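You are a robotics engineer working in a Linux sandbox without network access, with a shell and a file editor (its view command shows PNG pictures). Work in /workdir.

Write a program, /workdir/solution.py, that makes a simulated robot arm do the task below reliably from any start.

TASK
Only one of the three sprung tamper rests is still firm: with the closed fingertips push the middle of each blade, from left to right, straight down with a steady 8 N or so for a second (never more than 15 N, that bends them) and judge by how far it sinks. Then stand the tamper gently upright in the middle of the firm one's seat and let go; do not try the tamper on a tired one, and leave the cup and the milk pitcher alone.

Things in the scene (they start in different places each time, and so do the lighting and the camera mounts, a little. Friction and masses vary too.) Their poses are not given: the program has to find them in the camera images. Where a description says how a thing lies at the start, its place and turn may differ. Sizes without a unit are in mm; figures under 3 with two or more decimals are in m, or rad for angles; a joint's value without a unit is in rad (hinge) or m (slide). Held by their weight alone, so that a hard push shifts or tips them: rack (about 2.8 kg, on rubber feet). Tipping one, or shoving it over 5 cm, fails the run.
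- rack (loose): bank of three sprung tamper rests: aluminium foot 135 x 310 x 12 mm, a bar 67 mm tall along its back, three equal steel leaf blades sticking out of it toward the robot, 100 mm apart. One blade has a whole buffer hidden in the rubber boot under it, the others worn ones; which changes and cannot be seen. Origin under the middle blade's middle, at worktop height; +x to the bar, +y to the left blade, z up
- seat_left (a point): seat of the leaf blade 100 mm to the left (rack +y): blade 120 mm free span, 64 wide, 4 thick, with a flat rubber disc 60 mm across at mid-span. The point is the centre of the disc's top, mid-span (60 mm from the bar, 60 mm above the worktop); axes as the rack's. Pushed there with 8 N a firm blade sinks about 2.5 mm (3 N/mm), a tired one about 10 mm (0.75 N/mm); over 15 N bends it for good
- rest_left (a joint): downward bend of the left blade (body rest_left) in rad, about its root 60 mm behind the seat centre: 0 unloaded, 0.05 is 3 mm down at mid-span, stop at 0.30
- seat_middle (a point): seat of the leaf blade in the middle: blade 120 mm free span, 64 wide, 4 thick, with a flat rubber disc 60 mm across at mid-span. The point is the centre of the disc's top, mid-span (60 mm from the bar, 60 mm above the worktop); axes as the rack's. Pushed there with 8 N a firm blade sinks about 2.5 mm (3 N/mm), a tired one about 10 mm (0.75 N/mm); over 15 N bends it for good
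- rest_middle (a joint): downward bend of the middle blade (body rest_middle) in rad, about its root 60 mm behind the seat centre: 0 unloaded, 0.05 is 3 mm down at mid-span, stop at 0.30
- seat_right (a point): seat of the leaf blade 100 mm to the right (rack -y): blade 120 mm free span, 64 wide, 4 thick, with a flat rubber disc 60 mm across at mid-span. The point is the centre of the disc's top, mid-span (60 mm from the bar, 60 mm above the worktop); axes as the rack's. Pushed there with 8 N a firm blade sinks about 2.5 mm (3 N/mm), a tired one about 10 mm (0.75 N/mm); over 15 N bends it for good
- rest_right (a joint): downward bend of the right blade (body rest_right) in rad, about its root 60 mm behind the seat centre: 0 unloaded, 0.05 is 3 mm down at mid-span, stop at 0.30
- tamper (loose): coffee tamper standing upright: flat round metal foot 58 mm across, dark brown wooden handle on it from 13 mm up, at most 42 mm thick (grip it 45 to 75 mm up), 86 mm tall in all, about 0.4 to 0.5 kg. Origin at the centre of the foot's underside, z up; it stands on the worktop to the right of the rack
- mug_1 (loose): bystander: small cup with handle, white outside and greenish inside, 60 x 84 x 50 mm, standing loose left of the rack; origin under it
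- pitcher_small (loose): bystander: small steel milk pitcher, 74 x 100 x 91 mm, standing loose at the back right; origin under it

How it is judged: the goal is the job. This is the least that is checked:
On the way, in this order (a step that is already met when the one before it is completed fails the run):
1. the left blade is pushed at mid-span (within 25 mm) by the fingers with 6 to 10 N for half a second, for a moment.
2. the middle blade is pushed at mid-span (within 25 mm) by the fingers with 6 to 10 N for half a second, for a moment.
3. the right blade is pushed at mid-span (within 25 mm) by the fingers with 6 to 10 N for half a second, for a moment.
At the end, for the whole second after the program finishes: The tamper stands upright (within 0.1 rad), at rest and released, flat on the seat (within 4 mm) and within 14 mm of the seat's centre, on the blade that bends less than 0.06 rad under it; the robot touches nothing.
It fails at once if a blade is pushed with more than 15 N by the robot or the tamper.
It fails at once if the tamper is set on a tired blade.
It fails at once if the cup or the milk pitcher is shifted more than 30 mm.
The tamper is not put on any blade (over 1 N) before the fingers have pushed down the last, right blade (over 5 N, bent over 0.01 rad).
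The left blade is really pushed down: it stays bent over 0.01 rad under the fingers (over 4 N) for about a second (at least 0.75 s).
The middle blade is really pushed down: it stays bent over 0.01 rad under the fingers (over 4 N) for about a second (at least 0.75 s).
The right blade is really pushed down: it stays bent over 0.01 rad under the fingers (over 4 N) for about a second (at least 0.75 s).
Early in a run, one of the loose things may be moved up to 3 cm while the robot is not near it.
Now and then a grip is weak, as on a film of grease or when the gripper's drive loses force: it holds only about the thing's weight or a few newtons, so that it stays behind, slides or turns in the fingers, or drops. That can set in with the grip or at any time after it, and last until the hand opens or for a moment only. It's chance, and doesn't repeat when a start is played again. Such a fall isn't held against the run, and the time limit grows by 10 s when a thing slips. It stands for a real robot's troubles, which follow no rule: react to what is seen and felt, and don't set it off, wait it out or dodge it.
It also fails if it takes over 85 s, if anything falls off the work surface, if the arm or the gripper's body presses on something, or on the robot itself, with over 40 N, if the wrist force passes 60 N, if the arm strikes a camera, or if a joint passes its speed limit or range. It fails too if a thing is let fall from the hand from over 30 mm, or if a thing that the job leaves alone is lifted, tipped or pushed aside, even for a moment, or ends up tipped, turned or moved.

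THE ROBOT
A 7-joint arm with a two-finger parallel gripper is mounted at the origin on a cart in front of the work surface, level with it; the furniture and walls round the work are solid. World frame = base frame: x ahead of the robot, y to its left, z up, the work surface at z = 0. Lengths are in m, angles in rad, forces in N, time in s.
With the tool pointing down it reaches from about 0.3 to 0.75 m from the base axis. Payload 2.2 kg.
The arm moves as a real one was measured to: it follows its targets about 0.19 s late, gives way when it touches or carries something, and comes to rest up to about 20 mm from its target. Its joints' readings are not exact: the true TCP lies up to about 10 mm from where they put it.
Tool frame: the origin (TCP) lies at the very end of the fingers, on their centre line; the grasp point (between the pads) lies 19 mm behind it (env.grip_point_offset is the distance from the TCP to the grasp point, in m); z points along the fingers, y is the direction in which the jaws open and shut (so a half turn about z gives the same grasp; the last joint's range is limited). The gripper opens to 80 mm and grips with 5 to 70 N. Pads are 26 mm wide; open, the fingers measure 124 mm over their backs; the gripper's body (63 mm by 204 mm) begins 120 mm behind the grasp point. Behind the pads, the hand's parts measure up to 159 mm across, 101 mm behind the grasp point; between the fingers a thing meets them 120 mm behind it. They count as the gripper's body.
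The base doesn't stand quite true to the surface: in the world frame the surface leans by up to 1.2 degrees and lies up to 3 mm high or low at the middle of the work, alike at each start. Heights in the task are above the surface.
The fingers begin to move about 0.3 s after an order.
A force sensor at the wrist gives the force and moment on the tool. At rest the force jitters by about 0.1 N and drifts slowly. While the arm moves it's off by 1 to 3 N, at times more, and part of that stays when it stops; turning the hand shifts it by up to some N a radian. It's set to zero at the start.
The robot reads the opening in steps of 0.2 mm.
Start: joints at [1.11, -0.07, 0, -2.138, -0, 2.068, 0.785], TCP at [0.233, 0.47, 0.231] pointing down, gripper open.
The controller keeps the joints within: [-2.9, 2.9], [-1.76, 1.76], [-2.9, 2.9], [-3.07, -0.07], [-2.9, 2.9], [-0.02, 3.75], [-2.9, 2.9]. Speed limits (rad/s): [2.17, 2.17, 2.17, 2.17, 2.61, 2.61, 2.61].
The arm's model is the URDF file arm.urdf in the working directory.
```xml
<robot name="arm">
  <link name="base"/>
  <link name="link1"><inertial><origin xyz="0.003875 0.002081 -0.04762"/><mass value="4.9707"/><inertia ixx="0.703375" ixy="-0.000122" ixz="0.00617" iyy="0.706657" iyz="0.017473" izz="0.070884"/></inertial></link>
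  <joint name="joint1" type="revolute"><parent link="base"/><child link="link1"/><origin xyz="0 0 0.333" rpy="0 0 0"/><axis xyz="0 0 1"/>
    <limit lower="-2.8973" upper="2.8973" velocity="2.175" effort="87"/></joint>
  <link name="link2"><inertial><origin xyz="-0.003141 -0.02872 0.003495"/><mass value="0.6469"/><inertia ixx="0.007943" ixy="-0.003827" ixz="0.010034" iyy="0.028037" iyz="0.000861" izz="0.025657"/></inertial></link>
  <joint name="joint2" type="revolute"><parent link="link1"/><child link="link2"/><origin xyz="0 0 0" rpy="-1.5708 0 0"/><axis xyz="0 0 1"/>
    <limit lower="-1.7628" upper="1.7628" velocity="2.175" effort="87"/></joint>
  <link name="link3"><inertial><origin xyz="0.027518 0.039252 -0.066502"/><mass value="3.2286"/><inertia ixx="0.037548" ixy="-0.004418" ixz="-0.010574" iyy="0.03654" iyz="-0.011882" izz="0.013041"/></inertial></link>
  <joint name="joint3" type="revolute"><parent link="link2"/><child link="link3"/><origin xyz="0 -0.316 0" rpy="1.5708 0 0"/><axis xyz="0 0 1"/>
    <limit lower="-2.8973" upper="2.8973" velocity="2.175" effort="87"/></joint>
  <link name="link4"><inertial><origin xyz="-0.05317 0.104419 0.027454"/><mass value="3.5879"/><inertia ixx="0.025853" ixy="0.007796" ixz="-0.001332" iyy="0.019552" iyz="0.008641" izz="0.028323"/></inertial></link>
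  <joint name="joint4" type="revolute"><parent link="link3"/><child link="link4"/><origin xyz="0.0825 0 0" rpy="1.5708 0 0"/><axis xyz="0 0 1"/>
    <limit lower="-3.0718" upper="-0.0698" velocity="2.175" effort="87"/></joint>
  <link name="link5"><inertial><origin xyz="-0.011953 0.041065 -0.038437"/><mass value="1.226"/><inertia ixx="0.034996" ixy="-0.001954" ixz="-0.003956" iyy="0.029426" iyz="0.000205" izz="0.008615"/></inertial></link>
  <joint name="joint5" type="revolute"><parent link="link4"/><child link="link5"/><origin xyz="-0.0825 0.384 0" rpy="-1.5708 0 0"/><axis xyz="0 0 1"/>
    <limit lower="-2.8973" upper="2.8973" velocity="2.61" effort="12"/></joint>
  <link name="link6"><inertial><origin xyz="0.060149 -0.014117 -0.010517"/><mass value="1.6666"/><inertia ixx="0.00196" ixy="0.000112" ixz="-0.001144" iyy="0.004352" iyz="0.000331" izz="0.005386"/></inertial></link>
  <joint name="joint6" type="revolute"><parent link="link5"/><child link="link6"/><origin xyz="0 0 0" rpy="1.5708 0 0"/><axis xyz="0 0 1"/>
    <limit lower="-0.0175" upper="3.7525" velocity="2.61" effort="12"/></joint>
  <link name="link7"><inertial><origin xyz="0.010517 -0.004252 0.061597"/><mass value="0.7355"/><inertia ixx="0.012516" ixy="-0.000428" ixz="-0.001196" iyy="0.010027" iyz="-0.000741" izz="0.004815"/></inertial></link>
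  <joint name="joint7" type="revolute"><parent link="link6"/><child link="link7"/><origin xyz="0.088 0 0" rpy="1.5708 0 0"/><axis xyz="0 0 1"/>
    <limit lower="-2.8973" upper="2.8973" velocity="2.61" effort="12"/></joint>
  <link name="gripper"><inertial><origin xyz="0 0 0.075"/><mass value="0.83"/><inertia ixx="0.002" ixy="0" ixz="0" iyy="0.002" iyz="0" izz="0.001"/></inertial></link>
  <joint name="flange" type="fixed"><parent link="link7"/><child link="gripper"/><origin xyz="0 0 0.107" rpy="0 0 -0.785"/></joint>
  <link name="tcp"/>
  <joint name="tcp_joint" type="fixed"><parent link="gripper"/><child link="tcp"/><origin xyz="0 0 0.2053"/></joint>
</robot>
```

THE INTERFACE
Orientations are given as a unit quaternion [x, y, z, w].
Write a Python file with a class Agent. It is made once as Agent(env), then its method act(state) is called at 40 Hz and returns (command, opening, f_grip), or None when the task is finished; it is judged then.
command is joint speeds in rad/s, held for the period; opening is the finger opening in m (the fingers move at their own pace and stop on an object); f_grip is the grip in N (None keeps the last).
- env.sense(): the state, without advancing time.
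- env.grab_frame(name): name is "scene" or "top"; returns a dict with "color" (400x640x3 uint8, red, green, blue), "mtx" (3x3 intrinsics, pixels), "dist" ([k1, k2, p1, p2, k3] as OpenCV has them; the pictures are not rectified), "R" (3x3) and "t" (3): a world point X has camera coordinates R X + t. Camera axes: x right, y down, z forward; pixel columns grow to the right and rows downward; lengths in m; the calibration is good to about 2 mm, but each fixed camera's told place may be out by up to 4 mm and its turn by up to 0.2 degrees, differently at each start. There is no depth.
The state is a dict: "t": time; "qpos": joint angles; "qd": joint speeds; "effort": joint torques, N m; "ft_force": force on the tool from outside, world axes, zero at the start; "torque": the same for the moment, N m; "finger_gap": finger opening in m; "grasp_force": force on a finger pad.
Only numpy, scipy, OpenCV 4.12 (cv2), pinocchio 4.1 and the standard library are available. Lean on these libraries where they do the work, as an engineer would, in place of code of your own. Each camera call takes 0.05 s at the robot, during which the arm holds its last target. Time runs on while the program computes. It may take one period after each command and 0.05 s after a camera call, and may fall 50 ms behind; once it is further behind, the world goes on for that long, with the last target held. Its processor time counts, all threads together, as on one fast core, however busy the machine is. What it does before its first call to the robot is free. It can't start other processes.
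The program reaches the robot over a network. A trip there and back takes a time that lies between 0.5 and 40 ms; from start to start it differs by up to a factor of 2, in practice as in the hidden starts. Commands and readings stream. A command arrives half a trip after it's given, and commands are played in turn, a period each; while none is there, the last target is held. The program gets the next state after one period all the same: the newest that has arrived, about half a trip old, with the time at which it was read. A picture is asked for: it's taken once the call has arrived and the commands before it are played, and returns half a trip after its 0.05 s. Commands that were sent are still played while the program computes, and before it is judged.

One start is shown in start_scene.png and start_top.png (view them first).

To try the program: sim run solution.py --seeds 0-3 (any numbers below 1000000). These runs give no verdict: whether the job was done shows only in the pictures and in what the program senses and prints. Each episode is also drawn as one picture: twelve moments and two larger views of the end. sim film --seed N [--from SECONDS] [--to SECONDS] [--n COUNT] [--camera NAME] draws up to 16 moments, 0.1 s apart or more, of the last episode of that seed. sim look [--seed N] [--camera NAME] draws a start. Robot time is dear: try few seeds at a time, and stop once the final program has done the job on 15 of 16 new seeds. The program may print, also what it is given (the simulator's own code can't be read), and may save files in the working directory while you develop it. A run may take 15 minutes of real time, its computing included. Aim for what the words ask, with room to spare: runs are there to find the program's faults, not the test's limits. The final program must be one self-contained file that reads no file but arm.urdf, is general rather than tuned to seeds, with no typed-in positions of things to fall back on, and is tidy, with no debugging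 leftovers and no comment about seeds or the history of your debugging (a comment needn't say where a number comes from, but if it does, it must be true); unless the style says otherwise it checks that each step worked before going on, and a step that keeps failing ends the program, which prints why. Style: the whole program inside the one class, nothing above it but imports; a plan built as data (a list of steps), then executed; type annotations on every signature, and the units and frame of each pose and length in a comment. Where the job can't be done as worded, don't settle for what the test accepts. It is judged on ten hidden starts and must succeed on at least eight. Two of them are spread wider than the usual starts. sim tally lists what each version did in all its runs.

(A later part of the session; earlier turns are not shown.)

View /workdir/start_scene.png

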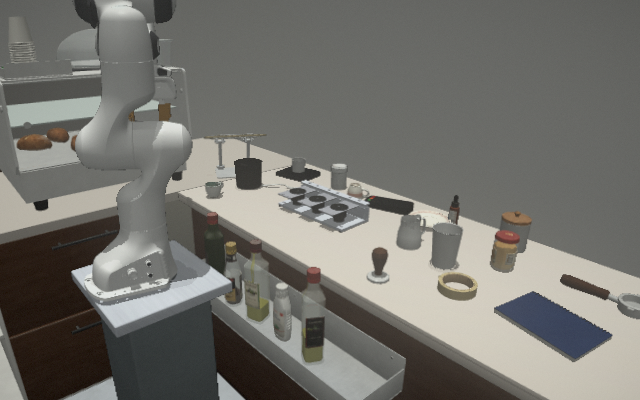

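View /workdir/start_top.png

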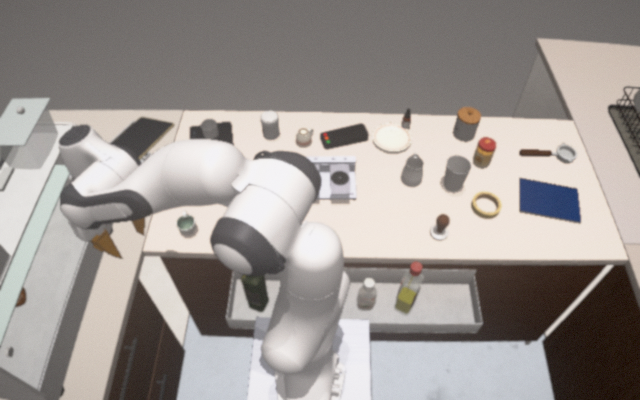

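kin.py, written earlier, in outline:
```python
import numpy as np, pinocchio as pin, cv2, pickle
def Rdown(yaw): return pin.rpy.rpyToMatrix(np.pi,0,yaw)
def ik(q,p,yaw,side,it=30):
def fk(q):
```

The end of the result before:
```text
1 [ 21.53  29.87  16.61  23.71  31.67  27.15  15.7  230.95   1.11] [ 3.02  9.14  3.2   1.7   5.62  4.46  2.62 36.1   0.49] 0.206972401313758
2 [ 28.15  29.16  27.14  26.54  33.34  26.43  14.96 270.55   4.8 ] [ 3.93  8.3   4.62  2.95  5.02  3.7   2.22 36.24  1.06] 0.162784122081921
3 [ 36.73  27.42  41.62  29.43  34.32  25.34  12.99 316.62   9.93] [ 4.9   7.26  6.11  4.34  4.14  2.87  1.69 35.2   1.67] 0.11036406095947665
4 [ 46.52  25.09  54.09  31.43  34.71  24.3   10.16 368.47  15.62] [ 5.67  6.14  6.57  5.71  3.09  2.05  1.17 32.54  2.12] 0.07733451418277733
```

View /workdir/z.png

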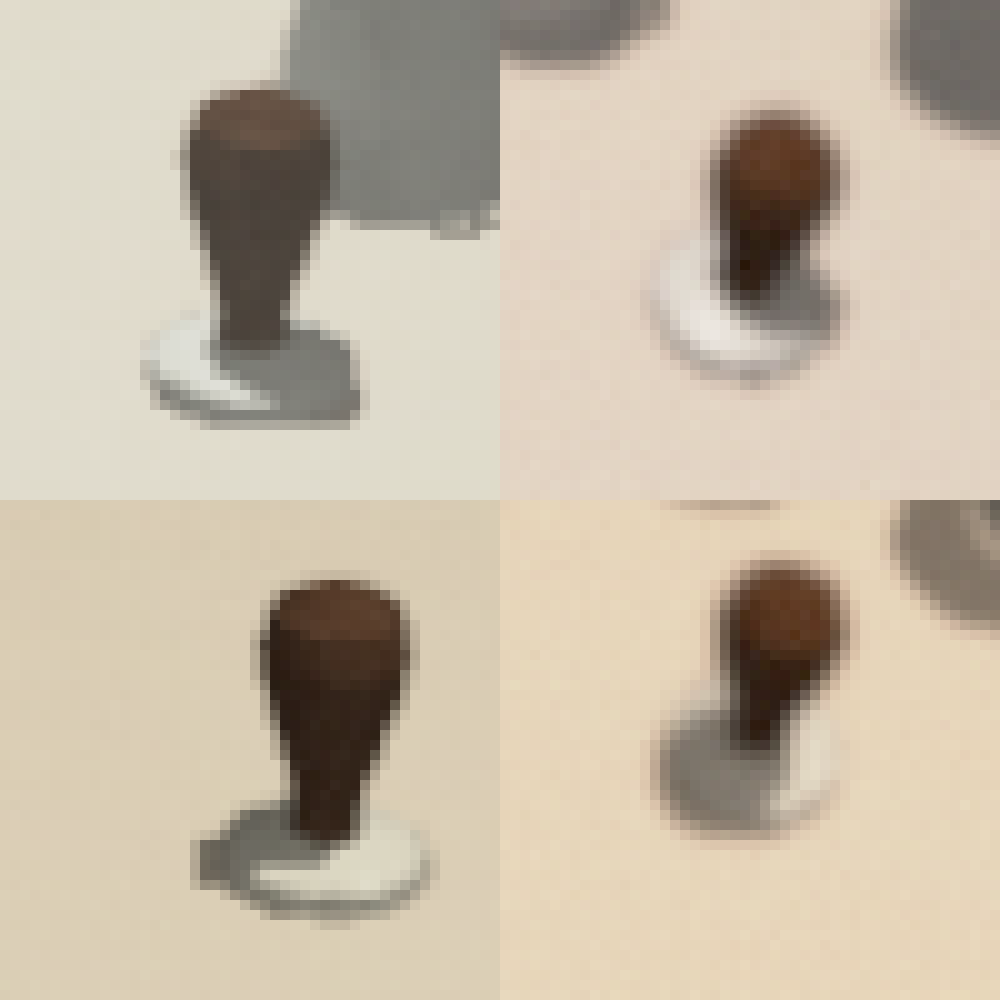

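```bash
cd /workdir; cat > fit.py <<'E'
from kin import *
from scipy.optimize import minimize
np.set_printoptions(precision=3,suppress=True,linewidth=200)
def proj(f,P): return cv2.projectPoints(np.asarray(P,float).reshape(-1,3),cv2.Rodrigues(f['R'])[0],f['t'],f['mtx'],f['dist'])[0][:,0]
def norm(f):
    g=np.array([[x,y,0] for x in np.linspace(.4,.75,15) for y in np.linspace(-.5,.4,30)]); uv=proj(f,g).astype(int)
    c=f['color'][uv[:,1],uv[:,0]].astype(np.float32); s=c.sum(1); return f['color']/np.median(c[s>=np.median(s)],0)
S=4
def match(f,feat,pieces,o,r):
    uv=[proj(f,p+o) for p in pieces]; a=np.vstack(uv); lo=np.floor(a.min(0)).astype(int)-4; hi=np.ceil(a.max(0)).astype(int)+5
    t=np.zeros(((hi-lo)*S)[::-1],np.uint8)
    for u in uv: cv2.fillConvexPoly(t,cv2.convexHull(np.round(((u-lo+.5)*S-.5)*16).astype(np.int32)),255,cv2.LINE_8,4)
    mk=cv2.dilate(t,cv2.getStructuringElement(cv2.MORPH_ELLIPSE,(6*S+1,)*2))
    return lo,hi,t,mk
def score(f,feat,pieces,o,r,cut=None):
    lo,hi,t,mk=match(f,feat,pieces,o,r)
    if cut is not None: mk[:max(0,int((proj(f,o+cut)[0,1]-lo[1])*S))]=0
    P=cv2.resize(feat[lo[1]-r:hi[1]+r,lo[0]-r:hi[0]+r].astype(np.float32),None,fx=S,fy=S,interpolation=cv2.INTER_LINEAR)
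    R=np.nan_to_num(cv2.matchTemplate(P,cv2.GaussianBlur(t.astype(np.float32),(0,0),2),cv2.TM_CCOEFF_NORMED,mask=mk),posinf=0,neginf=0)
    _,s,_,l=cv2.minMaxLoc(R); return s,np.array(l)/S-r
def fingers(x,M):
    P=[[sx*a,sy*b,-h] for h,a,b in zip((0,.025,.05,.085),x[:4]*1e-3,x[4:]*1e-3) for sx in(1,-1) for sy in(1,-1)]
    return [np.array(P)@M.rotation.T]
A=np.linspace(0,2*np.pi,20,endpoint=False)
def handle(x):
    rings=[np.c_[r*1e-3*np.cos(A),r*1e-3*np.sin(A),np.full(20,z)] for z,r in zip((.013,.03,.05,.065,.076,.086),x)]
    return [np.vstack(p) for p in zip(rings,rings[1:])]
D=[];H=[]
for k,pos in ((0,(432,210)),(1,(416,207))):
    fr,_=pickle.load(open(f'data/a{k}.pkl','rb'))
    o=back(fr[1][1]['top'],pos,.04);o[2]=0
    for i,(q,F) in enumerate(fr):
        for n,f in F.items():
            c=norm(f)
            if i>0: D.append((f,c[...,0]-c[...,2],fk(q)))
            if i in(1,2): H.append((f,np.clip(.6-c.mean(2),0,.3),o))
def cf(x): return -np.mean([score(f,np.clip(e,0,.3),fingers(x,M),M.translation,7,np.array([0,0,.07]))[0] for f,e,M in D])
def ch(x): return -np.mean([score(f,e,handle(x),o,8)[0] for f,e,o in H])
for c,x in((cf,np.array([8,11,13,15,3,14,25,38.])),(ch,np.array([9,11,17,21,21,14.]))):
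    b=c(x)
    for st in (2,2,1,1,.5):
        for i in range(len(x)):
            for s in(st,-st):
                y=x.copy();y[i]+=s;v=c(y)
                if v<b:x,b=y,v
    print(x,b)
    if c is cf:
        for f,e,M in D: print(score(f,np.clip(e,0,.3),fingers(x,M),M.translation,7,np.array([0,0,.07])))
    else:
        for f,e,o in H: print(score(f,e,handle(x),o,8))
q0=np.array([1.11,-0.07,0,-2.138,0,2.068,0.785])
q1=ik(np.array([1.9,.7,-1.5,-2.1,.7,1.9,.785]),np.array([.36,.40,.27]),.6,.2)[0];print(q1)
qc=q0.copy();qc[0]=q1[0];qc[2]=q0[0]-q1[0]-.3
for u in np.linspace(0,1,11):
    M=fk((1-u)**2*q0+2*u*(1-u)*qc+u*u*q1);print(M.translation,M.rotation[:,2])
E
python3 fit.py
```

```text
[12.  14.  12.  12.5  0.5 13.  24.5 36.5] -0.9812717338403066
(0.9895274639129639, array([-0.5, -0.5]))
(0.9776003360748291, array([-1.75, -0.75]))
(0.9865239262580872, array([-0.75, -0.25]))
(0.9662792682647705, array([-0.75, -0.25]))
(0.9904638528823853, array([-0.25, -0.5 ]))
(0.9608818292617798, array([-1.5, -0.5]))
(0.9847436547279358, array([-1.,  0.]))
(0.9792252779006958, array([-3.5 ,  1.75]))
(0.9906566143035889, array([-1.25,  0.  ]))
(0.9805652499198914, array([-3.  ,  1.75]))
(0.9902600646018982, array([-0.75,  0.  ]))
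(0.9785332679748535, array([-3.  ,  1.25]))
[ 2.5  8.  11.  16.  17.  19. ] -0.6222641821524737
(0.9256018400192261, array([8.  , 0.75]))
(0.945819616317749, array([ 0. , -4.5]))
(0.9251850843429565, array([8.  , 0.75]))
(0.9470553994178772, array([ 0. , -4.5]))
(2.4069773729706867e-08, array([ 1.75, -4.5 ]))
(0.6187744736671448, array([ 0.25, -8.  ]))
(2.029296020111815e-08, array([-3.5,  4. ]))
(0.615676999092102, array([ 0.25, -8.  ]))
[ 2.303  0.785 -1.806 -1.968  0.765  1.693  0.474]
[0.233 0.47  0.231] [-0.  0. -1.]
[0.257 0.456 0.226] [-0.027  0.001 -1.   ]
[0.277 0.439 0.213] [-0.064 -0.015 -0.998]
[0.294 0.42  0.197] [-0.1   -0.04  -0.994]
[0.31  0.4   0.185] [-0.129 -0.067 -0.989]
[0.325 0.382 0.18 ] [-0.145 -0.089 -0.986]
[0.339 0.368 0.185] [-0.146 -0.098 -0.984]
[0.351 0.362 0.199] [-0.13  -0.091 -0.987]
[0.36  0.364 0.221] [-0.099 -0.07  -0.993]
[0.363 0.377 0.247] [-0.054 -0.037 -0.998]
[0.36 0.4  0.27] [ 0. -0. -1.]
```

```bash
cd /workdir; python3 - <<'E'
s=open('fit.py').read()
s=s.replace("((0,(432,210)),(1,(416,207)))","((0,(432,206)),(1,(416,199)))").replace("pos,.04);o[2]=0","pos,.05);o[2]=0").replace("e,handle(x),o,8","e,handle(x),o,12").replace("(cf,np.array([8,11,13,15,3,14,25,38.])),(ch,np.array([9,11,17,21,21,14.]))","(ch,np.array([9,11,17,21,21,14.])),").replace("qc[2]=q0[0]-q1[0]-.3","qc[2]=q1[2];qc[3]+=.2")
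open('fit.py','w').write(s)
E
python3 fit.py
```

```text
[ 7.5  9.  14.  18.  17.5 11. ] -0.9307205975055695
(0.9527344703674316, array([ 6.25, -0.5 ]))
(0.9638898968696594, array([ 1.25, -4.5 ]))
(0.9522516131401062, array([ 6.25, -0.5 ]))
(0.9654567241668701, array([ 1.25, -4.5 ]))
(0.833803653717041, array([12.  , -1.25]))
(0.9724172949790955, array([ 1.5, -7.5]))
(0.8325476050376892, array([12.  , -1.25]))
(0.9726635217666626, array([ 1.5, -7.5]))
[ 2.303  0.785 -1.806 -1.968  0.765  1.693  0.474]
[0.233 0.47  0.231] [-0.  0. -1.]
[0.291 0.453 0.242] [-0.011  0.033 -0.999]
[0.337 0.43  0.241] [-0.029  0.042 -0.999]
[0.372 0.404 0.235] [-0.045  0.034 -0.998]
[0.398 0.379 0.231] [-0.056  0.017 -0.998]
[0.414 0.359 0.233] [-0.057  0.001 -0.998]
[0.421 0.348 0.243] [-0.05  -0.01  -0.999]
[0.419 0.346 0.257] [-0.035 -0.012 -0.999]
[0.407 0.355 0.271] [-0.017 -0.007 -1.   ]
[0.387 0.375 0.278] [-0.003 -0.001 -1.   ]
[0.36 0.4  0.27] [ 0. -0. -1.]
```

```bash
cd /workdir; cat > solution.py <<'E'
import itertools
from collections import deque
from typing import Any, Callable, Iterator, NamedTuple

import cv2
import numpy as np
import pinocchio as pin


class Agent:
    """Pushes three sprung rests, finds the firm one and stands the tamper on it.

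    Units are m, rad, N and s throughout. Two frames are used, both with the base's axes:
      seen frame: where the two cameras put a thing;
      arm frame:  where the joint readings put the TCP.
    The fingers are looked at next to each goal, which gives the local offset between the two.
    A yaw is a turn about world z; at hand yaw 0 the jaws open along world y.
    """

    class Step(NamedTuple):
        name: str
        action: Callable[..., Iterator[None]]  # yields once per control period
        args: tuple = ()
        retry_from: str = ""  # step to go back to after a failure; the same one if empty

    class View(NamedTuple):
        frame: dict  # calibration, as grab_frame gives it
        rgb: np.ndarray  # picture, scaled so that the worktop is (1, 1, 1)

    class StepFailed(Exception):
        """A step's check did not pass; the message says why."""

    # Things: lengths in m, each in its own frame as the task defines it
    SEAT_Y = {"left": 0.1, "middle": 0.0, "right": -0.1}
    SEAT_HEIGHT = 0.060
    SEAT_RADIUS = 0.030
    HANDLE = ((0.013, 0.009), (0.030, 0.011), (0.050, 0.016), (0.065, 0.020),
              (0.076, 0.020), (0.086, 0.013))  # (height, radius)
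    FINGER = ((0.0, 0.001), (0.05, 0.025), (0.08, 0.037))  # (distance from the tip, thickness)
    PAD_HALF_WIDTH = 0.013

    # Arm
    PERIOD = 0.025  # s
    LAG_PERIODS = 8  # how late the arm follows its targets
    TRIM_RATE = 3.0  # 1/s, integral action against friction and sag
    TRIM_LIMIT = np.array([0.03, 0.03, 0.03, 0.1, 0.1, 0.1])  # m and rad, world axes
    JOINT_SPEED = 1.8  # rad/s
    JOINT_MARGIN = 0.03  # rad, kept from the ends of the ranges
    ELBOW_OUT = 0.2  # m, left of the base-to-TCP plane: out of the top camera's way
    SURVEY_JOINTS = np.array([2.3, 0.785, -1.805, -1.97, 0.765, 1.695, 0.475])  # rad, clear view
    REACH = (0.3, 0.8)  # m from the base axis, where things are searched for

    # Job
    PUSH_FORCE = 8.0  # N
    PUSH_TIME = 1.15  # s
    FIRM_SINK = 0.0055  # m at PUSH_FORCE; a firm blade sinks less, a tired one more
    GRIP_FORCE = 50.0  # N
    GRIP_HEIGHT = 0.056  # m, grasp point above the tamper's underside
    OPENING = 0.068  # m, round the handle
    HANDLE_GAP = (0.030, 0.048)  # m, finger gap with the handle held
    CARRY_HEIGHT = 0.105  # m, tamper's underside above the worktop: clears the pitcher
    SEAT_TOLERANCE = 0.008  # m, tamper's axis from the seat's centre
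    MIN_MATCH = 0.6  # normalised correlation at which an outline counts as seen
    MAX_FAILURES = 4  # of any one step

    def __init__(self, env: Any) -> None:
        self.env = env
        self.model = pin.buildModelFromUrdf("arm.urdf")
        self.data = self.model.createData()
        self.tcp_id = self.model.getFrameId("tcp")
        self.elbow_id = self.model.getJointId("joint4")
        self.tip_height = self.GRIP_HEIGHT - env.grip_point_offset  # m, TCP above the underside

        self.state: dict = {}
        self.q_target = np.zeros(7)  # rad, sum of the commands sent
        self.q_wanted: np.ndarray | None = None  # rad, overrides `ref` in a joint-space move
        self.ref = np.zeros(3)  # m, arm frame: where the TCP should be
        self.yaw = 0.0  # rad, how the hand should be turned
        self.past_refs: deque = deque(maxlen=self.LAG_PERIODS)
        self.trim = np.zeros(6)  # m and rad, world axes, added to `ref` and `yaw`
        self.trim_axes = np.ones(6)  # 1 where the trim may grow, 0 where contact forbids it
        self.forces: deque = deque(maxlen=20)  # N, world axes, newest last
        self.opening = 0.0  # m

        self.worktop_rgb: dict[str, np.ndarray] = {}
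        self.offset = np.zeros(3)  # m, seen frame minus arm frame at the fingers
        self.rack = np.zeros(3)  # m, seen frame: centre of the middle seat
        self.rack_yaw = 0.0  # rad
        self.lane = 0.0  # m, rack x along which the tamper is carried
        self.seat_touch: dict[str, np.ndarray] = {}  # m, arm frame: TCP on each seat's centre
        self.sinks: dict[str, float] = {}  # m at PUSH_FORCE
        self.firm = ""
        self.tamper = np.zeros(3)  # m, seen frame: centre of the foot's underside
        self.grip_yaw = 0.0  # rad
        self.weight = 0.0  # N, the tamper's, as felt

        step = self.Step
        self.plan = [
            step("clear the view", self.clear_view),
            step("find the rack", self.find_rack),
            step("push left", self.push_blade, ("left",)),
            step("push middle", self.push_blade, ("middle",)),
            step("push right", self.push_blade, ("right",)),
            step("judge", self.judge_blades, retry_from="push left"),
            step("find the tamper", self.find_tamper),
            step("reach", self.reach_tamper, retry_from="find the tamper"),
            step("grip", self.grip_tamper, retry_from="find the tamper"),
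            step("carry", self.carry_tamper, retry_from="find the tamper"),
            step("set down", self.set_down, retry_from="find the tamper"),
            step("inspect", self.inspect, retry_from="find the tamper"),
        ]
        self.runner = self.execute()

    # ------------------------------------------------------------------ execution

    def act(self, state: dict) -> tuple[np.ndarray, float, float] | None:
        if not self.state:
            self.q_target = state["qpos"].copy()
        self.state = state
        self.forces.append(state["ft_force"])
        try:
            next(self.runner)
        except StopIteration:
            return None
        wanted = self.servo() if self.q_wanted is None else self.q_wanted
        speed = (wanted - self.q_target) / self.PERIOD
        speed /= max(1.0, np.abs(speed).max() / self.JOINT_SPEED)
        self.q_target = self.q_target + speed * self.PERIOD
        return speed, self.opening, self.GRIP_FORCE

    def execute(self) -> Iterator[None]:
        names = [step.name for step in self.plan]
        failures = dict.fromkeys(names, 0)
        index = 0
        while index < len(self.plan):
            step = self.plan[index]
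            try:
                yield from step.action(*step.args)
                index += 1
            except self.StepFailed as why:
                failures[step.name] += 1
                self.report(f"'{step.name}' failed: {why}")
                if failures[step.name] >= self.MAX_FAILURES:
                    self.report(f"giving up, as '{step.name}' keeps failing: {why}")
                    return
                index = names.index(step.retry_from or step.name)
        self.report(f"done: the tamper stands on the {self.firm} rest")

    def report(self, text: str) -> None:
        print(f"[{self.state['t']:5.1f} s] {text}")

    def require(self, condition: bool, why: str) -> None:
        if not condition:
            raise self.StepFailed(why)

    # ------------------------------------------------------------------ steps

    def clear_view(self) -> Iterator[None]:
        """Swing the elbow out; the shoulder turns before it bends, so the hand stays high."""
        start, end = self.q_target.copy(), self.SURVEY_JOINTS
        via = np.array([end[0], start[1], end[2], start[3] + 0.2, *start[4:]])
        for u in self.ease(1.9):
            self.q_wanted = (1 - u) ** 2 * start + 2 * u * (1 - u) * via + u ** 2 * end
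            yield
        yield from self.wait(0.25)
        self.require(np.abs(self.state["qpos"] - end).max() < 0.15, "the arm did not arrive")
        self.take_over_pose(end)

    def find_rack(self) -> Iterator[None]:
        """Look for three dark discs in a row, 100 mm apart."""
        yield from self.wait(0.1)
        views = self.look()
        spots = self.dark_spots(views["top"], self.SEAT_HEIGHT)
        fits = []
        for left, middle, right in itertools.permutations(spots, 3):
            row = left - right
            if (row[1] > abs(row[0]) / 2 and abs(np.linalg.norm(row) - 0.2) < 0.02
                    and np.linalg.norm((left + right) / 2 - middle) < 0.015):
                fits.append(self.fit_rack(views, middle, np.arctan2(-row[0], row[1]), []))
        self.require(bool(fits), "no row of three seats in the top picture")
        self.rack, self.rack_yaw, match = max(fits, key=lambda fit: fit[2])
        self.require(match > self.MIN_MATCH, f"the seats match poorly ({match:.2f})")
        self.lane = self.choose_lane(views["top"])
        self.report(f"rack at {self.rack.round(3)} m, turned {self.rack_yaw:.2f} rad")

    def push_blade(self, name: str) -> Iterator[None]:
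        """Push one seat's centre with the closed fingertips and note how far it sinks."""
        yield from self.move(self.seat(name) - self.offset + self.up(0.045), 0.22, yaw=0.0)
        yield from self.settle(0.004)
        views = self.look()
        fingers = self.sight_fingers(views)
        rack, yaw, match = self.fit_rack(views, self.rack, self.rack_yaw, fingers)
        self.require(match > self.MIN_MATCH, f"lost sight of the rack ({match:.2f})")
        self.rack, self.rack_yaw = rack, yaw
        seat = self.seat(name) - self.offset  # m, arm frame
        yield from self.move(seat + self.up(0.018), 0.06)
        try:
            trace = yield from self.press(self.PUSH_FORCE, self.PUSH_TIME, seat[2] - 0.02)
        finally:
            self.report(f"leaving {name}")
        yield from self.back_off(seat[2] + 0.03)
        loading = trace[trace[:, 0] > 1.5]
        slope, height = np.polyfit(loading[:, 0], loading[:, 1], 1)
        self.sinks[name] = -slope * self.PUSH_FORCE
        self.seat_touch[name] = np.array([seat[0], seat[1], height])
        self.report(f"{name} blade sinks {self.sinks[name] * 1000:.1f} mm")
E
echo
```

```bash
cd /workdir; python3 - <<'E'
s=open('solution.py').read()
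s=s[:s.index('''        try:
            trace = yield from self.press''')]
s=s.replace('''                index = names.index(step.retry_from or step.name)
''','''                yield from self.withdraw()
                index = names.index("carry" if self.holding() else step.retry_from or step.name)
''')
s=s.replace('''        self.require(np.abs(self.state["qpos"] - end).max() < 0.15, "the arm did not arrive")
        self.take_over_pose(end)
''','''        pose = self.tcp(end)
        self.q_wanted, self.ref = None, pose.translation
        self.yaw = np.arctan2(pose.rotation[1, 0], pose.rotation[0, 0])
        self.require(np.abs(self.state["qpos"] - end).max() < 0.15, "the arm did not arrive")
''')
s=s.replace("Callable, Iterator,","Callable, Generator, Iterator,")
s+='''        trace = yield from self.press(self.PUSH_FORCE, self.PUSH_TIME, 0.016, seat[2] - 0.025)
        yield from self.rise_to(seat[2] + 0.03)
        loaded = trace[trace[:, 0] > 1.5]
        slope, height = np.polyfit(loaded[:, 0], loaded[:, 1], 1)
        self.sinks[name] = -slope * self.PUSH_FORCE
        self.seat_touch[name] = np.array([seat[0], seat[1], height])
        self.report(f"{name} blade sinks {self.sinks[name] * 1000:.1f} mm")

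    def judge_blades(self) -> Iterator[None]:
        yield
        best, second = sorted(self.sinks, key=self.sinks.get)[:2]
        self.require(self.sinks[best] < self.FIRM_SINK < self.sinks[second],
                     "not exactly one blade is firm")
        self.firm = best
        self.report(f"the {best} blade is the firm one")

    def find_tamper(self) -> Iterator[None]:
        """Look for the handle, on the worktop or, after a slip, on the rack."""
        self.opening = 0.0
        views = self.look()
        position, match = self.search_tamper(views)
        if match < self.SURE_MATCH:
            yield from self.rise_to(self.TRAVEL_HEIGHT)
            yield from self.move(self.tcp(self.SURVEY_JOINTS).translation, 0.3, yaw=0.0)
            yield from self.wait(0.2)
            views = self.look()
            position, match = self.search_tamper(views)
        self.require(match > self.MIN_MATCH, f"no upright tamper in sight ({match:.2f})")
        self.tamper = position
        self.grip_yaw = self.choose_grip_yaw(views)
        self.report(f"tamper at {position.round(3)} m")

    def reach_tamper(self) -> Iterator[None]:
        """Line the fingers up over the handle by sight, open them and go down round it."""
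        above = self.tamper - self.offset + self.up(self.HANDLE[-1][0] + 0.05)
        yield from self.rise_to(above[2] - 0.02)
        yield from self.move(above, 0.28, yaw=0.0)
        yield from self.settle(0.004)
        views = self.look()
        fingers = self.sight_fingers(views)
        position, match = self.locate(views, self.darkness, self.handle_shape(), self.tamper,
                                      12, fingers)
        self.require(match > self.MIN_MATCH, f"lost sight of the tamper ({match:.2f})")
        self.tamper = position
        base = position - self.offset  # m, arm frame
        self.opening = self.OPENING
        yield from self.move(base + self.up(self.HANDLE[-1][0] + 0.015), 0.05, yaw=self.grip_yaw)
        yield from self.settle(0.003)
        yield from self.wait_for(lambda: self.state["finger_gap"] > self.OPENING - 0.004, 1.0,
                                 "the fingers did not open")
        yield from self.move(base + self.up(self.tip_height), 0.055, watch=self.bump_guard(5.0))
        yield from self.settle(0.002)

    def grip_tamper(self) -> Iterator[None]:
        """Close on the handle, lift it a little and feel whether its weight comes along."""
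        self.trim_axes[:] = 0
        start, empty = self.ref.copy(), self.force(8)[2]
        self.opening = 0.0
        yield from self.wait(0.85)
        if self.holding():
            yield from self.move(start + self.up(0.025), 0.04)
            self.trim_axes[:] = 1
            yield from self.wait(0.45)
            self.weight = empty - self.force(8)[2]
            if self.holding() and self.weight > self.MIN_WEIGHT:
                self.report(f"holding the tamper, {self.weight:.1f} N")
                return
            self.trim_axes[:] = 0
            yield from self.move(start + self.up(0.008), 0.04)
        yield from self.release()
        raise self.StepFailed("the tamper did not come up with the hand")

    def carry_tamper(self) -> Iterator[None]:
        """Go along a lane beside the rack, so as never to be over a tired blade."""
        seat = self.seat_touch[self.firm]
        high = seat[2] - self.SEAT_HEIGHT + self.CARRY_HEIGHT + self.tip_height
        forward, leftward = self.turn(self.rack_yaw).T[:2]
        lane_end = np.array([*(seat + self.lane * forward)[:2], high])
        rack_end = self.SEAT_Y["right"] - 0.09 - self.SEAT_Y[self.firm]
        entry = np.clip((self.ref - lane_end) @ leftward, rack_end, 0.0)
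        route = [np.array([*self.ref[:2], high]), lane_end + entry * leftward, lane_end]
        yield from self.follow(route, 0.2, watch=self.check_grip)
        over_seat = seat + self.up(self.tip_height + 0.02)
        yield from self.follow([over_seat + self.lane * forward / 2 + self.up(0.005), over_seat],
                               0.1, watch=self.check_grip)
        yield from self.settle(0.002)
        self.check_grip()

    def set_down(self) -> Iterator[None]:
        """Lower the tamper until the blade bears its weight, then let go."""
        standing = self.seat_touch[self.firm][2] + self.tip_height  # m, TCP height, arm frame
        yield from self.press(self.weight, 0.15, 0.018, standing - 0.02, watch=self.check_grip)
        yield from self.release()
        yield from self.rise_to(standing - self.tip_height + self.HANDLE[-1][0] + 0.075)

    def inspect(self) -> Iterator[None]:
        yield from self.wait(0.2)
        seat = self.seat(self.firm)
        position, match = self.locate(self.look(), self.darkness, self.handle_shape(), seat, 8,
                                      self.finger_shape(self.tcp().translation + self.offset))
        miss = np.linalg.norm((position - seat)[:2])
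        self.require(match > self.MIN_MATCH, f"no upright tamper on the seat ({match:.2f})")
        self.report(f"tamper {miss * 1000:.1f} mm from the seat's centre")
        self.require(miss < self.SEAT_TOLERANCE, "the tamper stands off centre")

    def withdraw(self) -> Iterator[None]:
        """After a failure: stop, let go of anything badly held, and go straight up."""
        self.ref = self.tcp().translation
        if not self.holding() and self.state["finger_gap"] > 0.005 and self.firm:
            yield from self.release()
        if not self.holding():
            yield from self.rise_to(self.TRAVEL_HEIGHT)
        self.trim_axes[:] = 1

    # ------------------------------------------------------------------ touch

    def force(self, periods: int) -> np.ndarray:
        """Wrist force in N, world axes, averaged over the last periods."""
        return np.mean(list(self.forces)[-periods:], axis=0)

    def holding(self) -> bool:
        return (self.opening == 0.0 and self.state["grasp_force"] > 0.5
                and self.HANDLE_GAP[0] < self.state["finger_gap"] < self.HANDLE_GAP[1])

    def check_grip(self) -> None:
        self.require(self.holding(), "the tamper slipped out of the fingers")

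    def bump_guard(self, limit: float) -> Callable[[], None]:
        """A check that fails once the upward force has grown by `limit` N."""
        free = self.force(4)[2]
        return lambda: self.require(self.force(2)[2] - free < limit, "the hand met something")

    def release(self) -> Iterator[None]:
        self.opening = self.OPENING
        yield from self.wait_for(lambda: self.state["finger_gap"] > self.OPENING - 0.008, 1.5,
                                 "the fingers did not open")

    def press(self, force: float, hold: float, speed: float, lowest: float,
              watch: Callable[[], None] | None = None) -> Generator[None, None, np.ndarray]:
        """Go down at up to `speed` m/s until `force` N has been felt for `hold` s.

        The sensor is zeroed on the way down, as its error depends on the motion. `lowest` is
        the TCP height (m, arm frame) at which to give up. Returns rows of (force in N, TCP
        height in m) for the loading.
        """
        self.trim_axes[2] = 0
        for _ in range(round(0.5 / self.PERIOD)):
            self.ref = self.ref - self.up(speed * self.PERIOD)
            yield
        zero = self.force(8)[2]
        trace, held, deadline = [], 0.0, self.state["t"] + 9.0
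        while held < hold:
            felt, height = self.force(2)[2] - zero, self.tcp().translation[2]
            if watch:
                watch()
            self.require(height > lowest, "nothing there to press on")
            self.require(felt < force + 3.5, "the force rose too high")
            self.require(self.state["t"] < deadline, "the force did not become steady")
            if felt > 1.0:
                self.trim_axes[:] = 0
            held = held + self.PERIOD if abs(felt - force) < 0.12 * force else 0.0
            trace.append((felt, height))
            descent = np.clip(self.FORCE_GAIN * (force - felt), -speed, speed)
            self.ref = self.ref - self.up(descent * self.PERIOD)
            yield
        return np.array(trace)

    # ------------------------------------------------------------------ motion

    @staticmethod
    def up(height: float) -> np.ndarray:
        return np.array([0.0, 0.0, height])

    @staticmethod
    def turn(yaw: float) -> np.ndarray:
        return pin.rpy.rpyToMatrix(0.0, 0.0, yaw)

    def tcp(self, q: np.ndarray | None = None) -> pin.SE3:
        """TCP pose in the arm frame, at joints `q` or at the present readings."""
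        pin.framesForwardKinematics(self.model, self.data, self.state["qpos"] if q is None else q)
        return self.data.oMf[self.tcp_id].copy()

    def servo(self) -> np.ndarray:
        """Joint targets for the reference pose, trimmed by the integral of the tracking error."""
        rotation = pin.rpy.rpyToMatrix(np.pi, 0.0, self.yaw)
        self.past_refs.append((self.ref.copy(), rotation))
        due_position, due_rotation = self.past_refs[0]
        now = self.tcp()
        error = np.r_[due_position - now.translation, pin.log3(due_rotation @ now.rotation.T)]
        self.trim += self.TRIM_RATE * self.PERIOD * self.trim_axes * error
        self.trim = np.clip(self.trim, -self.TRIM_LIMIT, self.TRIM_LIMIT)
        return self.solve_ik(self.ref + self.trim[:3], pin.exp3(self.trim[3:]) @ rotation)

    def solve_ik(self, position: np.ndarray, rotation: np.ndarray) -> np.ndarray:
        """Joints near the present targets for a TCP pose (arm frame), with the elbow out."""
        q = self.q_target.copy()
        side = np.array([-position[1], position[0], 0.0]) / np.hypot(*position[:2])
        weights = np.array([1.0, 1.0, 1.0, 0.5, 0.5, 0.5, 0.1])
        axes = pin.LOCAL_WORLD_ALIGNED
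        for _ in range(2):
            pose = self.tcp(q)
            pin.computeJointJacobians(self.model, self.data, q)
            radius = np.hypot(*position[:2])
            elbow_out = self.ELBOW_OUT * np.interp(radius, [0.62, 0.78], [1.0, 0.4])
            error = np.r_[position - pose.translation, pin.log3(rotation @ pose.rotation.T),
                          elbow_out - side @ self.data.oMi[self.elbow_id].translation]
            jacobian = weights[:, None] * np.vstack([
                pin.getFrameJacobian(self.model, self.data, self.tcp_id, axes),
                side @ pin.getJointJacobian(self.model, self.data, self.elbow_id, axes)[:3]])
            q += np.linalg.solve(jacobian.T @ jacobian + 1e-4 * np.eye(7),
                                 jacobian.T @ (weights * error))
            q = np.clip(q, self.model.lowerPositionLimit + self.JOINT_MARGIN,
                        self.model.upperPositionLimit - self.JOINT_MARGIN)
        return q

    def ease(self, duration: float) -> np.ndarray:
        """Progress from 0 to 1, one value a period, starting and ending at rest."""
        steps = int(np.ceil(duration / self.PERIOD))
        return (1 - np.cos(np.pi * np.arange(1, steps + 1) / steps)) / 2

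    def follow(self, route: list[np.ndarray], speed: float, yaw: float | None = None,
               watch: Callable[[], None] | None = None) -> Iterator[None]:
        """Lead the TCP through points (m, arm frame) at about `speed` m/s, rounding corners."""
        points = np.array([self.ref, *route])
        along = np.r_[0.0, np.cumsum(np.linalg.norm(np.diff(points, axis=0), axis=1) + 1e-9)]
        start_yaw, swing = self.yaw, 0.0 if yaw is None else yaw - self.yaw
        progress = self.ease(0.3 + max(along[-1] / speed, abs(swing) / 1.2))
        path = np.column_stack([np.interp(progress * along[-1], along, c) for c in points.T])
        if len(route) > 1:
            path = uniform_filter1d(np.pad(path, ((6, 6), (0, 0)), "edge"), 13, 0, mode="nearest")
            progress = np.pad(progress, 6, "edge")
        for point, u in zip(path, progress):
            self.ref, self.yaw = point, start_yaw + swing * u
            if watch:
                watch()
            yield

    def move(self, goal: np.ndarray, speed: float, yaw: float | None = None,
             watch: Callable[[], None] | None = None) -> Iterator[None]:
        yield from self.follow([goal], speed, yaw, watch)

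    def rise_to(self, height: float) -> Iterator[None]:
        """Go straight up to a TCP height (m, arm frame), if below it; contact ends there."""
        if self.ref[2] < height:
            yield from self.move(np.array([*self.ref[:2], height]), 0.14)
        self.trim_axes[:] = 1

    def wait(self, duration: float) -> Iterator[None]:
        for _ in range(round(duration / self.PERIOD)):
            yield

    def wait_for(self, done: Callable[[], bool], timeout: float, why: str) -> Iterator[None]:
        deadline = self.state["t"] + timeout
        while not done():
            self.require(self.state["t"] < deadline, why)
            yield

    def settle(self, tolerance: float) -> Iterator[None]:
        """Wait until the TCP rests within `tolerance` m of its reference."""
        yield from self.wait(0.25)
        yield from self.wait_for(
            lambda: np.linalg.norm(self.tcp().translation - self.ref) < tolerance
            and np.abs(self.state["qd"]).max() < 0.04, 3.0, "the arm did not reach its goal")

    # ------------------------------------------------------------------ shapes
    # A shape is a list of convex pieces, each an array of points in m with world axes.

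    @staticmethod
    def ring(height: float, radius: float) -> np.ndarray:
        angles = np.linspace(0.0, 2 * np.pi, 24, endpoint=False)
        return np.column_stack([radius * np.cos(angles), radius * np.sin(angles),
                                np.full(24, height)])

    def handle_shape(self) -> list[np.ndarray]:
        """The tamper's handle, about the centre of the foot's underside."""
        rings = [self.ring(*section) for section in self.HANDLE]
        return [np.vstack(pair) for pair in itertools.pairwise(rings)]

    def seats_shape(self, yaw: float) -> list[np.ndarray]:
        """The three rubber discs, about the middle one's centre."""
        return [self.ring(0.0, self.SEAT_RADIUS) + y * self.turn(yaw)[:, 1]
                for y in self.SEAT_Y.values()]

    def finger_shape(self, tip: np.ndarray) -> list[np.ndarray]:
        """Both fingers, turned and opened as they now are, with the TCP at `tip`."""
        rotation, half_gap = self.tcp().rotation, self.state["finger_gap"] / 2
        return [np.array([(x, side * y, -back) for back, thickness in self.FINGER
                          for x in (-self.PAD_HALF_WIDTH, self.PAD_HALF_WIDTH)
                          for y in (half_gap, half_gap + thickness)]) @ rotation.T + tip
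                for side in (-1, 1)]

    def seat(self, name: str) -> np.ndarray:
        """Centre of a seat's top in m, seen frame."""
        return self.rack + self.SEAT_Y[name] * self.turn(self.rack_yaw)[:, 1]

    # ------------------------------------------------------------------ sight

    def look(self) -> dict[str, View]:
        views = {}
        for name in ("scene", "top"):
            frame = self.env.grab_frame(name)
            if name not in self.worktop_rgb:
                ground = [(r * np.cos(a), r * np.sin(a), 0.0)
                          for r in np.linspace(*self.REACH, 15) for a in np.linspace(-0.8, 0.8, 30)]
                colours = self.sample(frame, frame["color"], np.array(ground)).astype(np.float32)
                brighter = colours.sum(axis=1) >= np.median(colours.sum(axis=1))
                self.worktop_rgb[name] = np.median(colours[brighter], axis=0)
            views[name] = self.View(frame, frame["color"] / self.worktop_rgb[name])
        return views

    @staticmethod
    def project(frame: dict, points: np.ndarray) -> np.ndarray:
        """Pixels (column, row) of points given in m, seen frame."""
        return cv2.projectPoints(points.reshape(-1, 3), cv2.Rodrigues(frame["R"])[0], frame["t"],
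                                 frame["mtx"], frame["dist"])[0][:, 0]

    def sample(self, frame: dict, image: np.ndarray, points: np.ndarray) -> np.ndarray:
        pixels = np.clip(self.project(frame, points).round().astype(int), 0,
                         np.array(image.shape[1::-1]) - 1)
        return image[pixels[:, 1], pixels[:, 0]]

    @staticmethod
    def darkness(rgb: np.ndarray) -> np.ndarray:
        """1 on the rubber discs and the handle, 0 on the worktop and most shadows."""
        return np.clip((0.6 - rgb.mean(axis=-1)) / 0.3, 0.0, 1.0)

    @staticmethod
    def orangeness(rgb: np.ndarray) -> np.ndarray:
        """High on the fingers, 0 on the worktop, its shadows and anything grey."""
        return np.clip(rgb[..., 0] - rgb[..., 2], 0.0, 0.3)

    def dark_spots(self, view: View, height: float) -> list[np.ndarray]:
        """Dark round spots within reach, strongest first, as points (m, seen) at `height`."""
        dark = self.darkness(view.rgb)
        response = cv2.GaussianBlur(dark, (0, 0), 4.5) - cv2.GaussianBlur(dark, (0, 0), 9.0)
        rows, columns = np.nonzero((response == cv2.dilate(response, np.ones((13, 13))))
                                   & (response > 0.15))
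        if not len(rows):
            return []
        order = np.argsort(-response[rows, columns])
        pixels = np.column_stack([columns, rows])[order].astype(float)
        frame = view.frame
        rays = cv2.undistortPoints(pixels[:, None], frame["mtx"], frame["dist"])[:, 0]
        rays = np.column_stack([rays, np.ones(len(rays))]) @ frame["R"]
        eye = -frame["R"].T @ frame["t"]
        points = eye + rays * (height - eye[2]) / rays[:, 2:]
        return [p for p in points if p[0] > self.REACH[0] and np.hypot(*p[:2]) < self.REACH[1]]

    def match(self, view: View, feature: Callable[[np.ndarray], np.ndarray],
              shape: list[np.ndarray], radius: int,
              hidden: list[np.ndarray]) -> tuple[np.ndarray, float]:
        """Slide a shape's outline (m, seen frame) over a picture by up to `radius` pixels.

        What the `hidden` pieces cover is left out. Returns the best shift in pixels and its
        normalised correlation.
        """
        zoom, rim = 3, 3
        corners = self.project(view.frame, np.vstack(shape))
        low = np.floor(corners.min(axis=0)).astype(int) - rim - 1
        size = np.ceil(corners.max(axis=0)).astype(int) + rim + 2 - low

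        def draw(pieces: list[np.ndarray], grow: float) -> np.ndarray:
            canvas = np.zeros(size[::-1] * zoom, np.uint8)
            for piece in pieces:
                pixels = (self.project(view.frame, piece) - low + 0.5) * zoom - 0.5
                hull = cv2.convexHull((pixels * 16).round().astype(np.int32))
                cv2.fillConvexPoly(canvas, hull, 1, shift=4)
            width = 2 * round(grow * zoom) + 1
            return cv2.dilate(canvas, cv2.getStructuringElement(cv2.MORPH_ELLIPSE, (width, width)))

        template = cv2.GaussianBlur(draw(shape, 0).astype(np.float32), (0, 0), zoom / 2)
        mask = draw(shape, rim) & (1 - draw(hidden, 1.5))
        patch = cv2.getRectSubPix(feature(view.rgb), tuple(size + 2 * radius),
                                  tuple(low + (size - 1) / 2))
        patch = cv2.resize(patch, None, fx=zoom, fy=zoom)
        scores = cv2.matchTemplate(patch, template, cv2.TM_CCOEFF_NORMED, mask=mask)
        scores = np.where(np.abs(scores) <= 1.0, scores, 0.0)
        _, best, _, where = cv2.minMaxLoc(scores)
        return np.array(where) / zoom - radius, best

    def locate(self, views: dict[str, View], feature: Callable[[np.ndarray], np.ndarray],
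               shape: list[np.ndarray], guess: np.ndarray, radius: int,
               hidden: list[np.ndarray], carried: bool = False) -> tuple[np.ndarray, float]:
        """Triangulate a shape's origin (m, seen frame) from a guess `radius` pixels off at most.

        `hidden` is in the seen frame, or about the shape's origin if `carried`. Columns count
        more than rows, since left and right edges of a round thing err alike. Returns the
        origin and the poorer camera's correlation.
        """
        origin, weights = guess.copy(), np.array([1.0, 0.35])
        for reach in (radius, 4):
            rows, shifts, scores = [], [], []
            cover = [piece + origin for piece in hidden] if carried else hidden
            for view in views.values():
                shift, score = self.match(view, feature, [piece + origin for piece in shape],
                                          reach, cover)
                pixels = self.project(view.frame, origin + np.vstack([np.zeros(3), np.eye(3)]) / 1e3)
                rows.append(weights[:, None] * (pixels[1:] - pixels[0]).T * 1e3)
                shifts.append(weights * shift)
                scores.append(score)
            origin = origin + np.linalg.lstsq(np.vstack(rows), np.concatenate(shifts))[0]
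        return origin, min(scores)

    def fit_rack(self, views: dict[str, View], guess: np.ndarray, yaw: float,
                 hidden: list[np.ndarray]) -> tuple[np.ndarray, float, float]:
        """The middle seat's centre (m, seen frame), the rack's yaw and their correlation."""
        centre, _ = self.locate(views, self.darkness, self.seats_shape(yaw), guess, 12, hidden)
        yaws = yaw + np.linspace(-0.06, 0.06, 9)
        scores = [self.match(views["top"], self.darkness,
                             [disc + centre for disc in self.seats_shape(y)], 3, hidden)[1]
                  for y in yaws]
        yaw = yaws[np.argmax(scores)]
        centre, match = self.locate(views, self.darkness, self.seats_shape(yaw), centre, 4, hidden)
        return centre, yaw, match

    def sight_fingers(self, views: dict[str, View]) -> list[np.ndarray]:
        """Update the offset from the closed fingers; returns their shape in the seen frame."""
        reading = self.tcp().translation
        shape = self.finger_shape(np.zeros(3))
        roots = [np.vstack([piece[-4:], piece[-4:] + self.up(0.04)]) for piece in shape]
        tip, match = self.locate(views, self.orangeness, shape, reading + self.offset, 8, roots,
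                                 carried=True)
        self.require(match > self.MIN_MATCH and np.linalg.norm(tip - reading) < 0.03,
                     f"the fingers are not seen where they should be ({match:.2f})")
        self.offset = tip - reading
        return [piece + tip for piece in shape + roots]

    def search_tamper(self, views: dict[str, View]) -> tuple[np.ndarray, float]:
        """The best fit of the handle: the foot's underside (m, seen frame) and its correlation."""
        fingers = self.finger_shape(self.tcp().translation + self.offset)
        knob = self.HANDLE[3][0]
        fits = [(np.zeros(3), 0.0)]
        for base in (0.0, self.SEAT_HEIGHT):
            for spot in self.dark_spots(views["top"], base + knob):
                colour = self.sample(views["top"].frame, views["top"].rgb, spot)[0]
                on_rack = np.linalg.norm((spot - self.rack)[:2]) < 0.17
                if self.orangeness(colour) > 0.05 and (base == 0.0 or on_rack):
                    fit = self.locate(views, self.darkness, self.handle_shape(),
                                      spot - self.up(knob), 8, fingers)
                    if abs(fit[0][2] - base) < 0.025:
                        fits.append(fit)
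        return max(fits, key=lambda fit: fit[1])

    def is_worktop(self, view: View, points: np.ndarray) -> np.ndarray:
        """Whether bare, lit worktop is what the picture shows at each point (m, seen frame)."""
        return np.abs(self.sample(view.frame, view.rgb, points) - 1.0).max(axis=1) < 0.25

    def choose_grip_yaw(self, views: dict[str, View]) -> float:
        """The hand yaw whose fingers pass through the most space that a camera sees empty."""
        space = np.array([(x, side * y, z) for x in (-0.02, 0.0, 0.02) for side in (-1, 1)
                          for z, outer in ((0.04, 0.055), (0.06, 0.065), (0.085, 0.075))
                          for y in np.linspace(0.04, outer, 4)])

        def cost(yaw: float) -> float:
            points = self.tamper + space @ self.turn(yaw).T
            empty = np.any([self.is_worktop(view, points) for view in views.values()], axis=0)
            return 1.0 - empty.mean() + 0.05 * abs(yaw)

        return min(np.linspace(-1.4, 1.4, 15), key=cost)

    def choose_lane(self, view: View) -> float:
        """Rack x (m) of the lane: before the blades if there is worktop there, else behind."""
        front, behind = -0.105, 0.125
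        strip = np.array([(front - 0.02, y, 0.0) for y in np.linspace(-0.2, 0.1, 16)])
        points = self.rack - self.up(self.SEAT_HEIGHT) + strip @ self.turn(self.rack_yaw).T
        return front if self.is_worktop(view, points).mean() > 0.8 else behind
'''
s=s.replace("import pinocchio as pin\n","import pinocchio as pin\nfrom scipy.ndimage import uniform_filter1d\n")
s=s.replace('''    MAX_FAILURES''','''    SURE_MATCH = 0.8  # below this the tamper is searched again with the arm out of the way
    MAX_FAILURES''')
s=s.replace('''    FIRM_SINK =''','''    FORCE_GAIN = 0.005  # m/s of descent per N that is missing
    FIRM_SINK =''')
s=s.replace('''    CARRY_HEIGHT =''','''    MIN_WEIGHT = 3.0  # N, felt when the tamper hangs free
    TRAVEL_HEIGHT = 0.2  # m, TCP height that clears everything, the tamper on a seat too
    CARRY_HEIGHT =''')
open('solution.py','w').write(s)
E
cat > devtail.py <<'E'

import pickle, time as _time, os
_Base = Agent
class Agent(_Base):
    def __init__(s, env):
        super().__init__(env); s._log=[]; s._fr=[]; s._fn=f'data/r{_time.time():.3f}_{os.getpid()}.pkl'
    def look(s):
        v=super().look(); s._fr.append((dict(s.state),{n:x.frame for n,x in v.items()},s.offset.copy(),s.rack.copy(),s.rack_yaw,s.tamper.copy())); return v
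    def sight_fingers(s,v):
        r=super().sight_fingers(v); print('   offset',(s.offset*1e3).round(1)); return r
    def fit_rack(s,*a):
        r=super().fit_rack(*a); print('   rack',(r[0]*1e3).round(1),round(r[1],3),round(r[2],2)); return r
    def search_tamper(s,v):
        r=super().search_tamper(v); print('   tamper',(r[0]*1e3).round(1),round(r[1],2)); return r
    def act(s,st):
        r=super().act(st); s._log.append((dict(st),s.ref.copy(),s.trim.copy(),s.opening,s.yaw))
        if r is None or len(s._log)%400==0: pickle.dump((s._fr,s._log),open(s._fn,'wb'))
        if r is None: print('   ',s._fn,'lane',s.lane,'gripyaw',round(s.grip_yaw,2))
        return r
E
cat > off.py <<'E'
import pickle,numpy as np,time,sys
from solution import Agent
np.set_printoptions(precision=4,suppress=True)
class Env:
    grip_point_offset=.0189
    def grab_frame(s,n): return s.F[n]
for k in (0,1):
    fr,_=pickle.load(open(f'data/a{k}.pkl','rb')); e=Env(); a=Agent(e)
    for i,(q,F) in enumerate(fr):
        e.F=F; a.state=dict(qpos=q,t=0,finger_gap=.0005); t=time.process_time()
        if i==0: list(a.find_rack()); print(a.lane)
        v=a.look()
        if i: h=a.sight_fingers(v); print(a.offset,a.fit_rack(v,a.rack,a.rack_yaw,h))
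        t1=time.process_time();a.tamper,mm=a.search_tamper(v); print('   T',a.tamper,mm,a.choose_grip_yaw(v),t1-t,time.process_time()-t1)
E
python3 off.py
```

```text
[  0.0 s] rack at [0.582 0.072 0.068] m, turned -0.30 rad
-0.105
   T [ 0.5378 -0.3482 -0.0026] 0.9070460796356201 -0.19999999999999996 0.26748040100000003 0.15200916799999997
[0.0012 0.0045 0.0026] (array([0.5819, 0.0731, 0.067 ]), np.float64(-0.2978510136276895), 0.7240331768989563)
   T [ 0.5408 -0.3645 -0.0028] 0.9083684682846069 -0.4 0.23798351100000015 0.13249919099999996
[0.     0.0026 0.0019] (array([0.5821, 0.0732, 0.0666]), np.float64(-0.2978510136276895), 0.7364012598991394)
   T [ 0.5408 -0.3645 -0.0028] 0.9093316793441772 -0.4 0.227527088 0.13945690300000013
[0.0032 0.0045 0.0007] (array([0.5821, 0.0732, 0.0666]), np.float64(-0.32785101362768954), 0.7008997201919556)
   T [ 0.5408 -0.3645 -0.0028] 0.9036912322044373 -0.4 0.2473271050000001 0.1685032959999999
[  0.0 s] rack at [0.468 0.074 0.062] m, turned 0.26 rad
0.125
   T [ 0.5215 -0.3235 -0.0087] 0.9044495820999146 0.0 0.2723004450000004 0.19893006599999996
[ 0.0028  0.0108 -0.0041] (array([0.4696, 0.0747, 0.0614]), np.float64(0.24081421510200574), 0.8692407011985779)
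   T [ 0.5443 -0.3334 -0.008 ] 0.9092018604278564 -0.19999999999999996 0.23826278099999998 0.17267979700000025
[ 0.0011  0.0094 -0.0034] (array([0.4699, 0.0749, 0.0601]), np.float64(0.24081421510200574), 0.8666655421257019)
   T [ 0.5443 -0.3334 -0.008 ] 0.9089532494544983 -0.19999999999999996 0.2483472149999999 0.1833740310000005
[ 0.0041  0.0091 -0.0041] (array([0.4691, 0.0748, 0.0595]), np.float64(0.24081421510200574), 0.7386800050735474)
   T [ 0.5443 -0.3334 -0.008 ] 0.9056394100189209 -0.19999999999999996 0.24175822299999972 0.14139774299999974
```

```bash
cd /workdir; sed -i 's/MIN_MATCH = 0.6 /MIN_MATCH = 0.5 /' solution.py; cat solution.py devtail.py > dev.py; sim run dev.py --seeds 0-1
```

```text
seed 0: ran (46.91 s, 0.69 s of it while the program computed)
  peaks (forces smoothed over 0.04 s; joint_speed as a share of its limit): {'wrist_N': 8.94, 'joint_speed': 0.83}
  printed:
       rack [581.6  72.2  67.5] -0.298 0.75
    [  2.2 s] rack at [0.582 0.072 0.068] m, turned -0.30 rad
       offset [0.9 4.3 0.8]
       rack [581.6  72.2  67.5] -0.283 0.73
    [ 10.7 s] left blade sinks 11.7 mm
       offset [0.4 3.3 1.6]
       rack [581.6  72.2  67.5] -0.298 0.7
    [ 17.2 s] middle blade sinks 3.0 mm
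       offset [2.1 3.3 2.2]
       rack [580.5  71.1  67.7] -0.313 0.69
    [ 24.3 s] right blade sinks 12.3 mm
    [ 24.3 s] the middle blade is the firm one
       tamper [ 540.8 -364.5   -2.8] 0.9
    [ 24.3 s] tamper at [ 0.541 -0.364 -0.003] m
       offset [ 5.5  3.3 -1.8]
    [ 34.5 s] holding the tamper, 4.9 N
    [ 45.5 s] tamper 3.5 mm from the seat's centre
    [ 45.5 s] done: the tamper stands on the middle rest
        data/r1799225036.410_1265.pkl lane -0.105 gripyaw -0.4
seed 1: ran (48.83 s, 1.64 s of it while the program computed)
  peaks (forces smoothed over 0.04 s; joint_speed as a share of its limit): {'wrist_N': 9.93, 'joint_speed': 0.83}
  printed:
       rack [468.8  74.4  60.7] 0.256 0.9
    [  2.2 s] rack at [0.469 0.074 0.061] m, turned 0.26 rad
       offset [ 1.3  9.4 -5. ]
       rack [468.   74.7  60.8] 0.271 0.85
    [  8.7 s] left blade sinks 2.9 mm
       offset [ 1.9  8.  -3.7]
       rack [468.3  75.2  59.7] 0.271 0.8
    [ 15.3 s] middle blade sinks 10.7 mm
       offset [ 3.3  7.7 -3.8]
       rack [467.6  74.5  59.1] 0.256 0.76
    [ 21.9 s] right blade sinks 11.9 mm
    [ 21.9 s] the left blade is the firm one
       tamper [ 544.3 -333.4   -8. ] 0.9
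    [ 21.9 s] tamper at [ 0.544 -0.333 -0.008] m
       offset [ 8.6  7.9 -8.1]
    [ 31.9 s] holding the tamper, 4.3 N
    [ 42.6 s] 'inspect' failed: no upright tamper on the seat (0.45)
       tamper [444.6 171.5  61.9] 0.44
       tamper [444.6 171.5  61.9] 0.44
    [ 44.4 s] 'find the tamper' failed: no upright tamper in sight (0.44)
       tamper [444.6 171.5  61.9] 0.44
       tamper [444.6 171.5  61.9] 0.44
    [ 45.3 s] 'find the tamper' failed: no upright tamper in sight (0.44)
       tamper [444.6 171.5  61.9] 0.44
       tamper [444.6 171.5  61.9] 0.44
    [ 46.3 s] 'find the tamper' failed: no upright tamper in sight (0.44)
       tamper [444.6 171.5  61.9] 0.44
       tamper [444.6 171.5  61.9] 0.44
    [ 47.2 s] 'find the tamper' failed: no upright tamper in sight (0.44)
    [ 47.2 s] giving up, as 'find the tamper' keeps failing: no upright tamper in sight (0.44)
        data/r1799225036.408_1267.pkl lane 0.125 gripyaw -0.2
seed 0 drawn, picture: /workdir/pics/film_5_0.png
seed 1 drawn, picture: /workdir/pics/film_5_1.png
2 run
```

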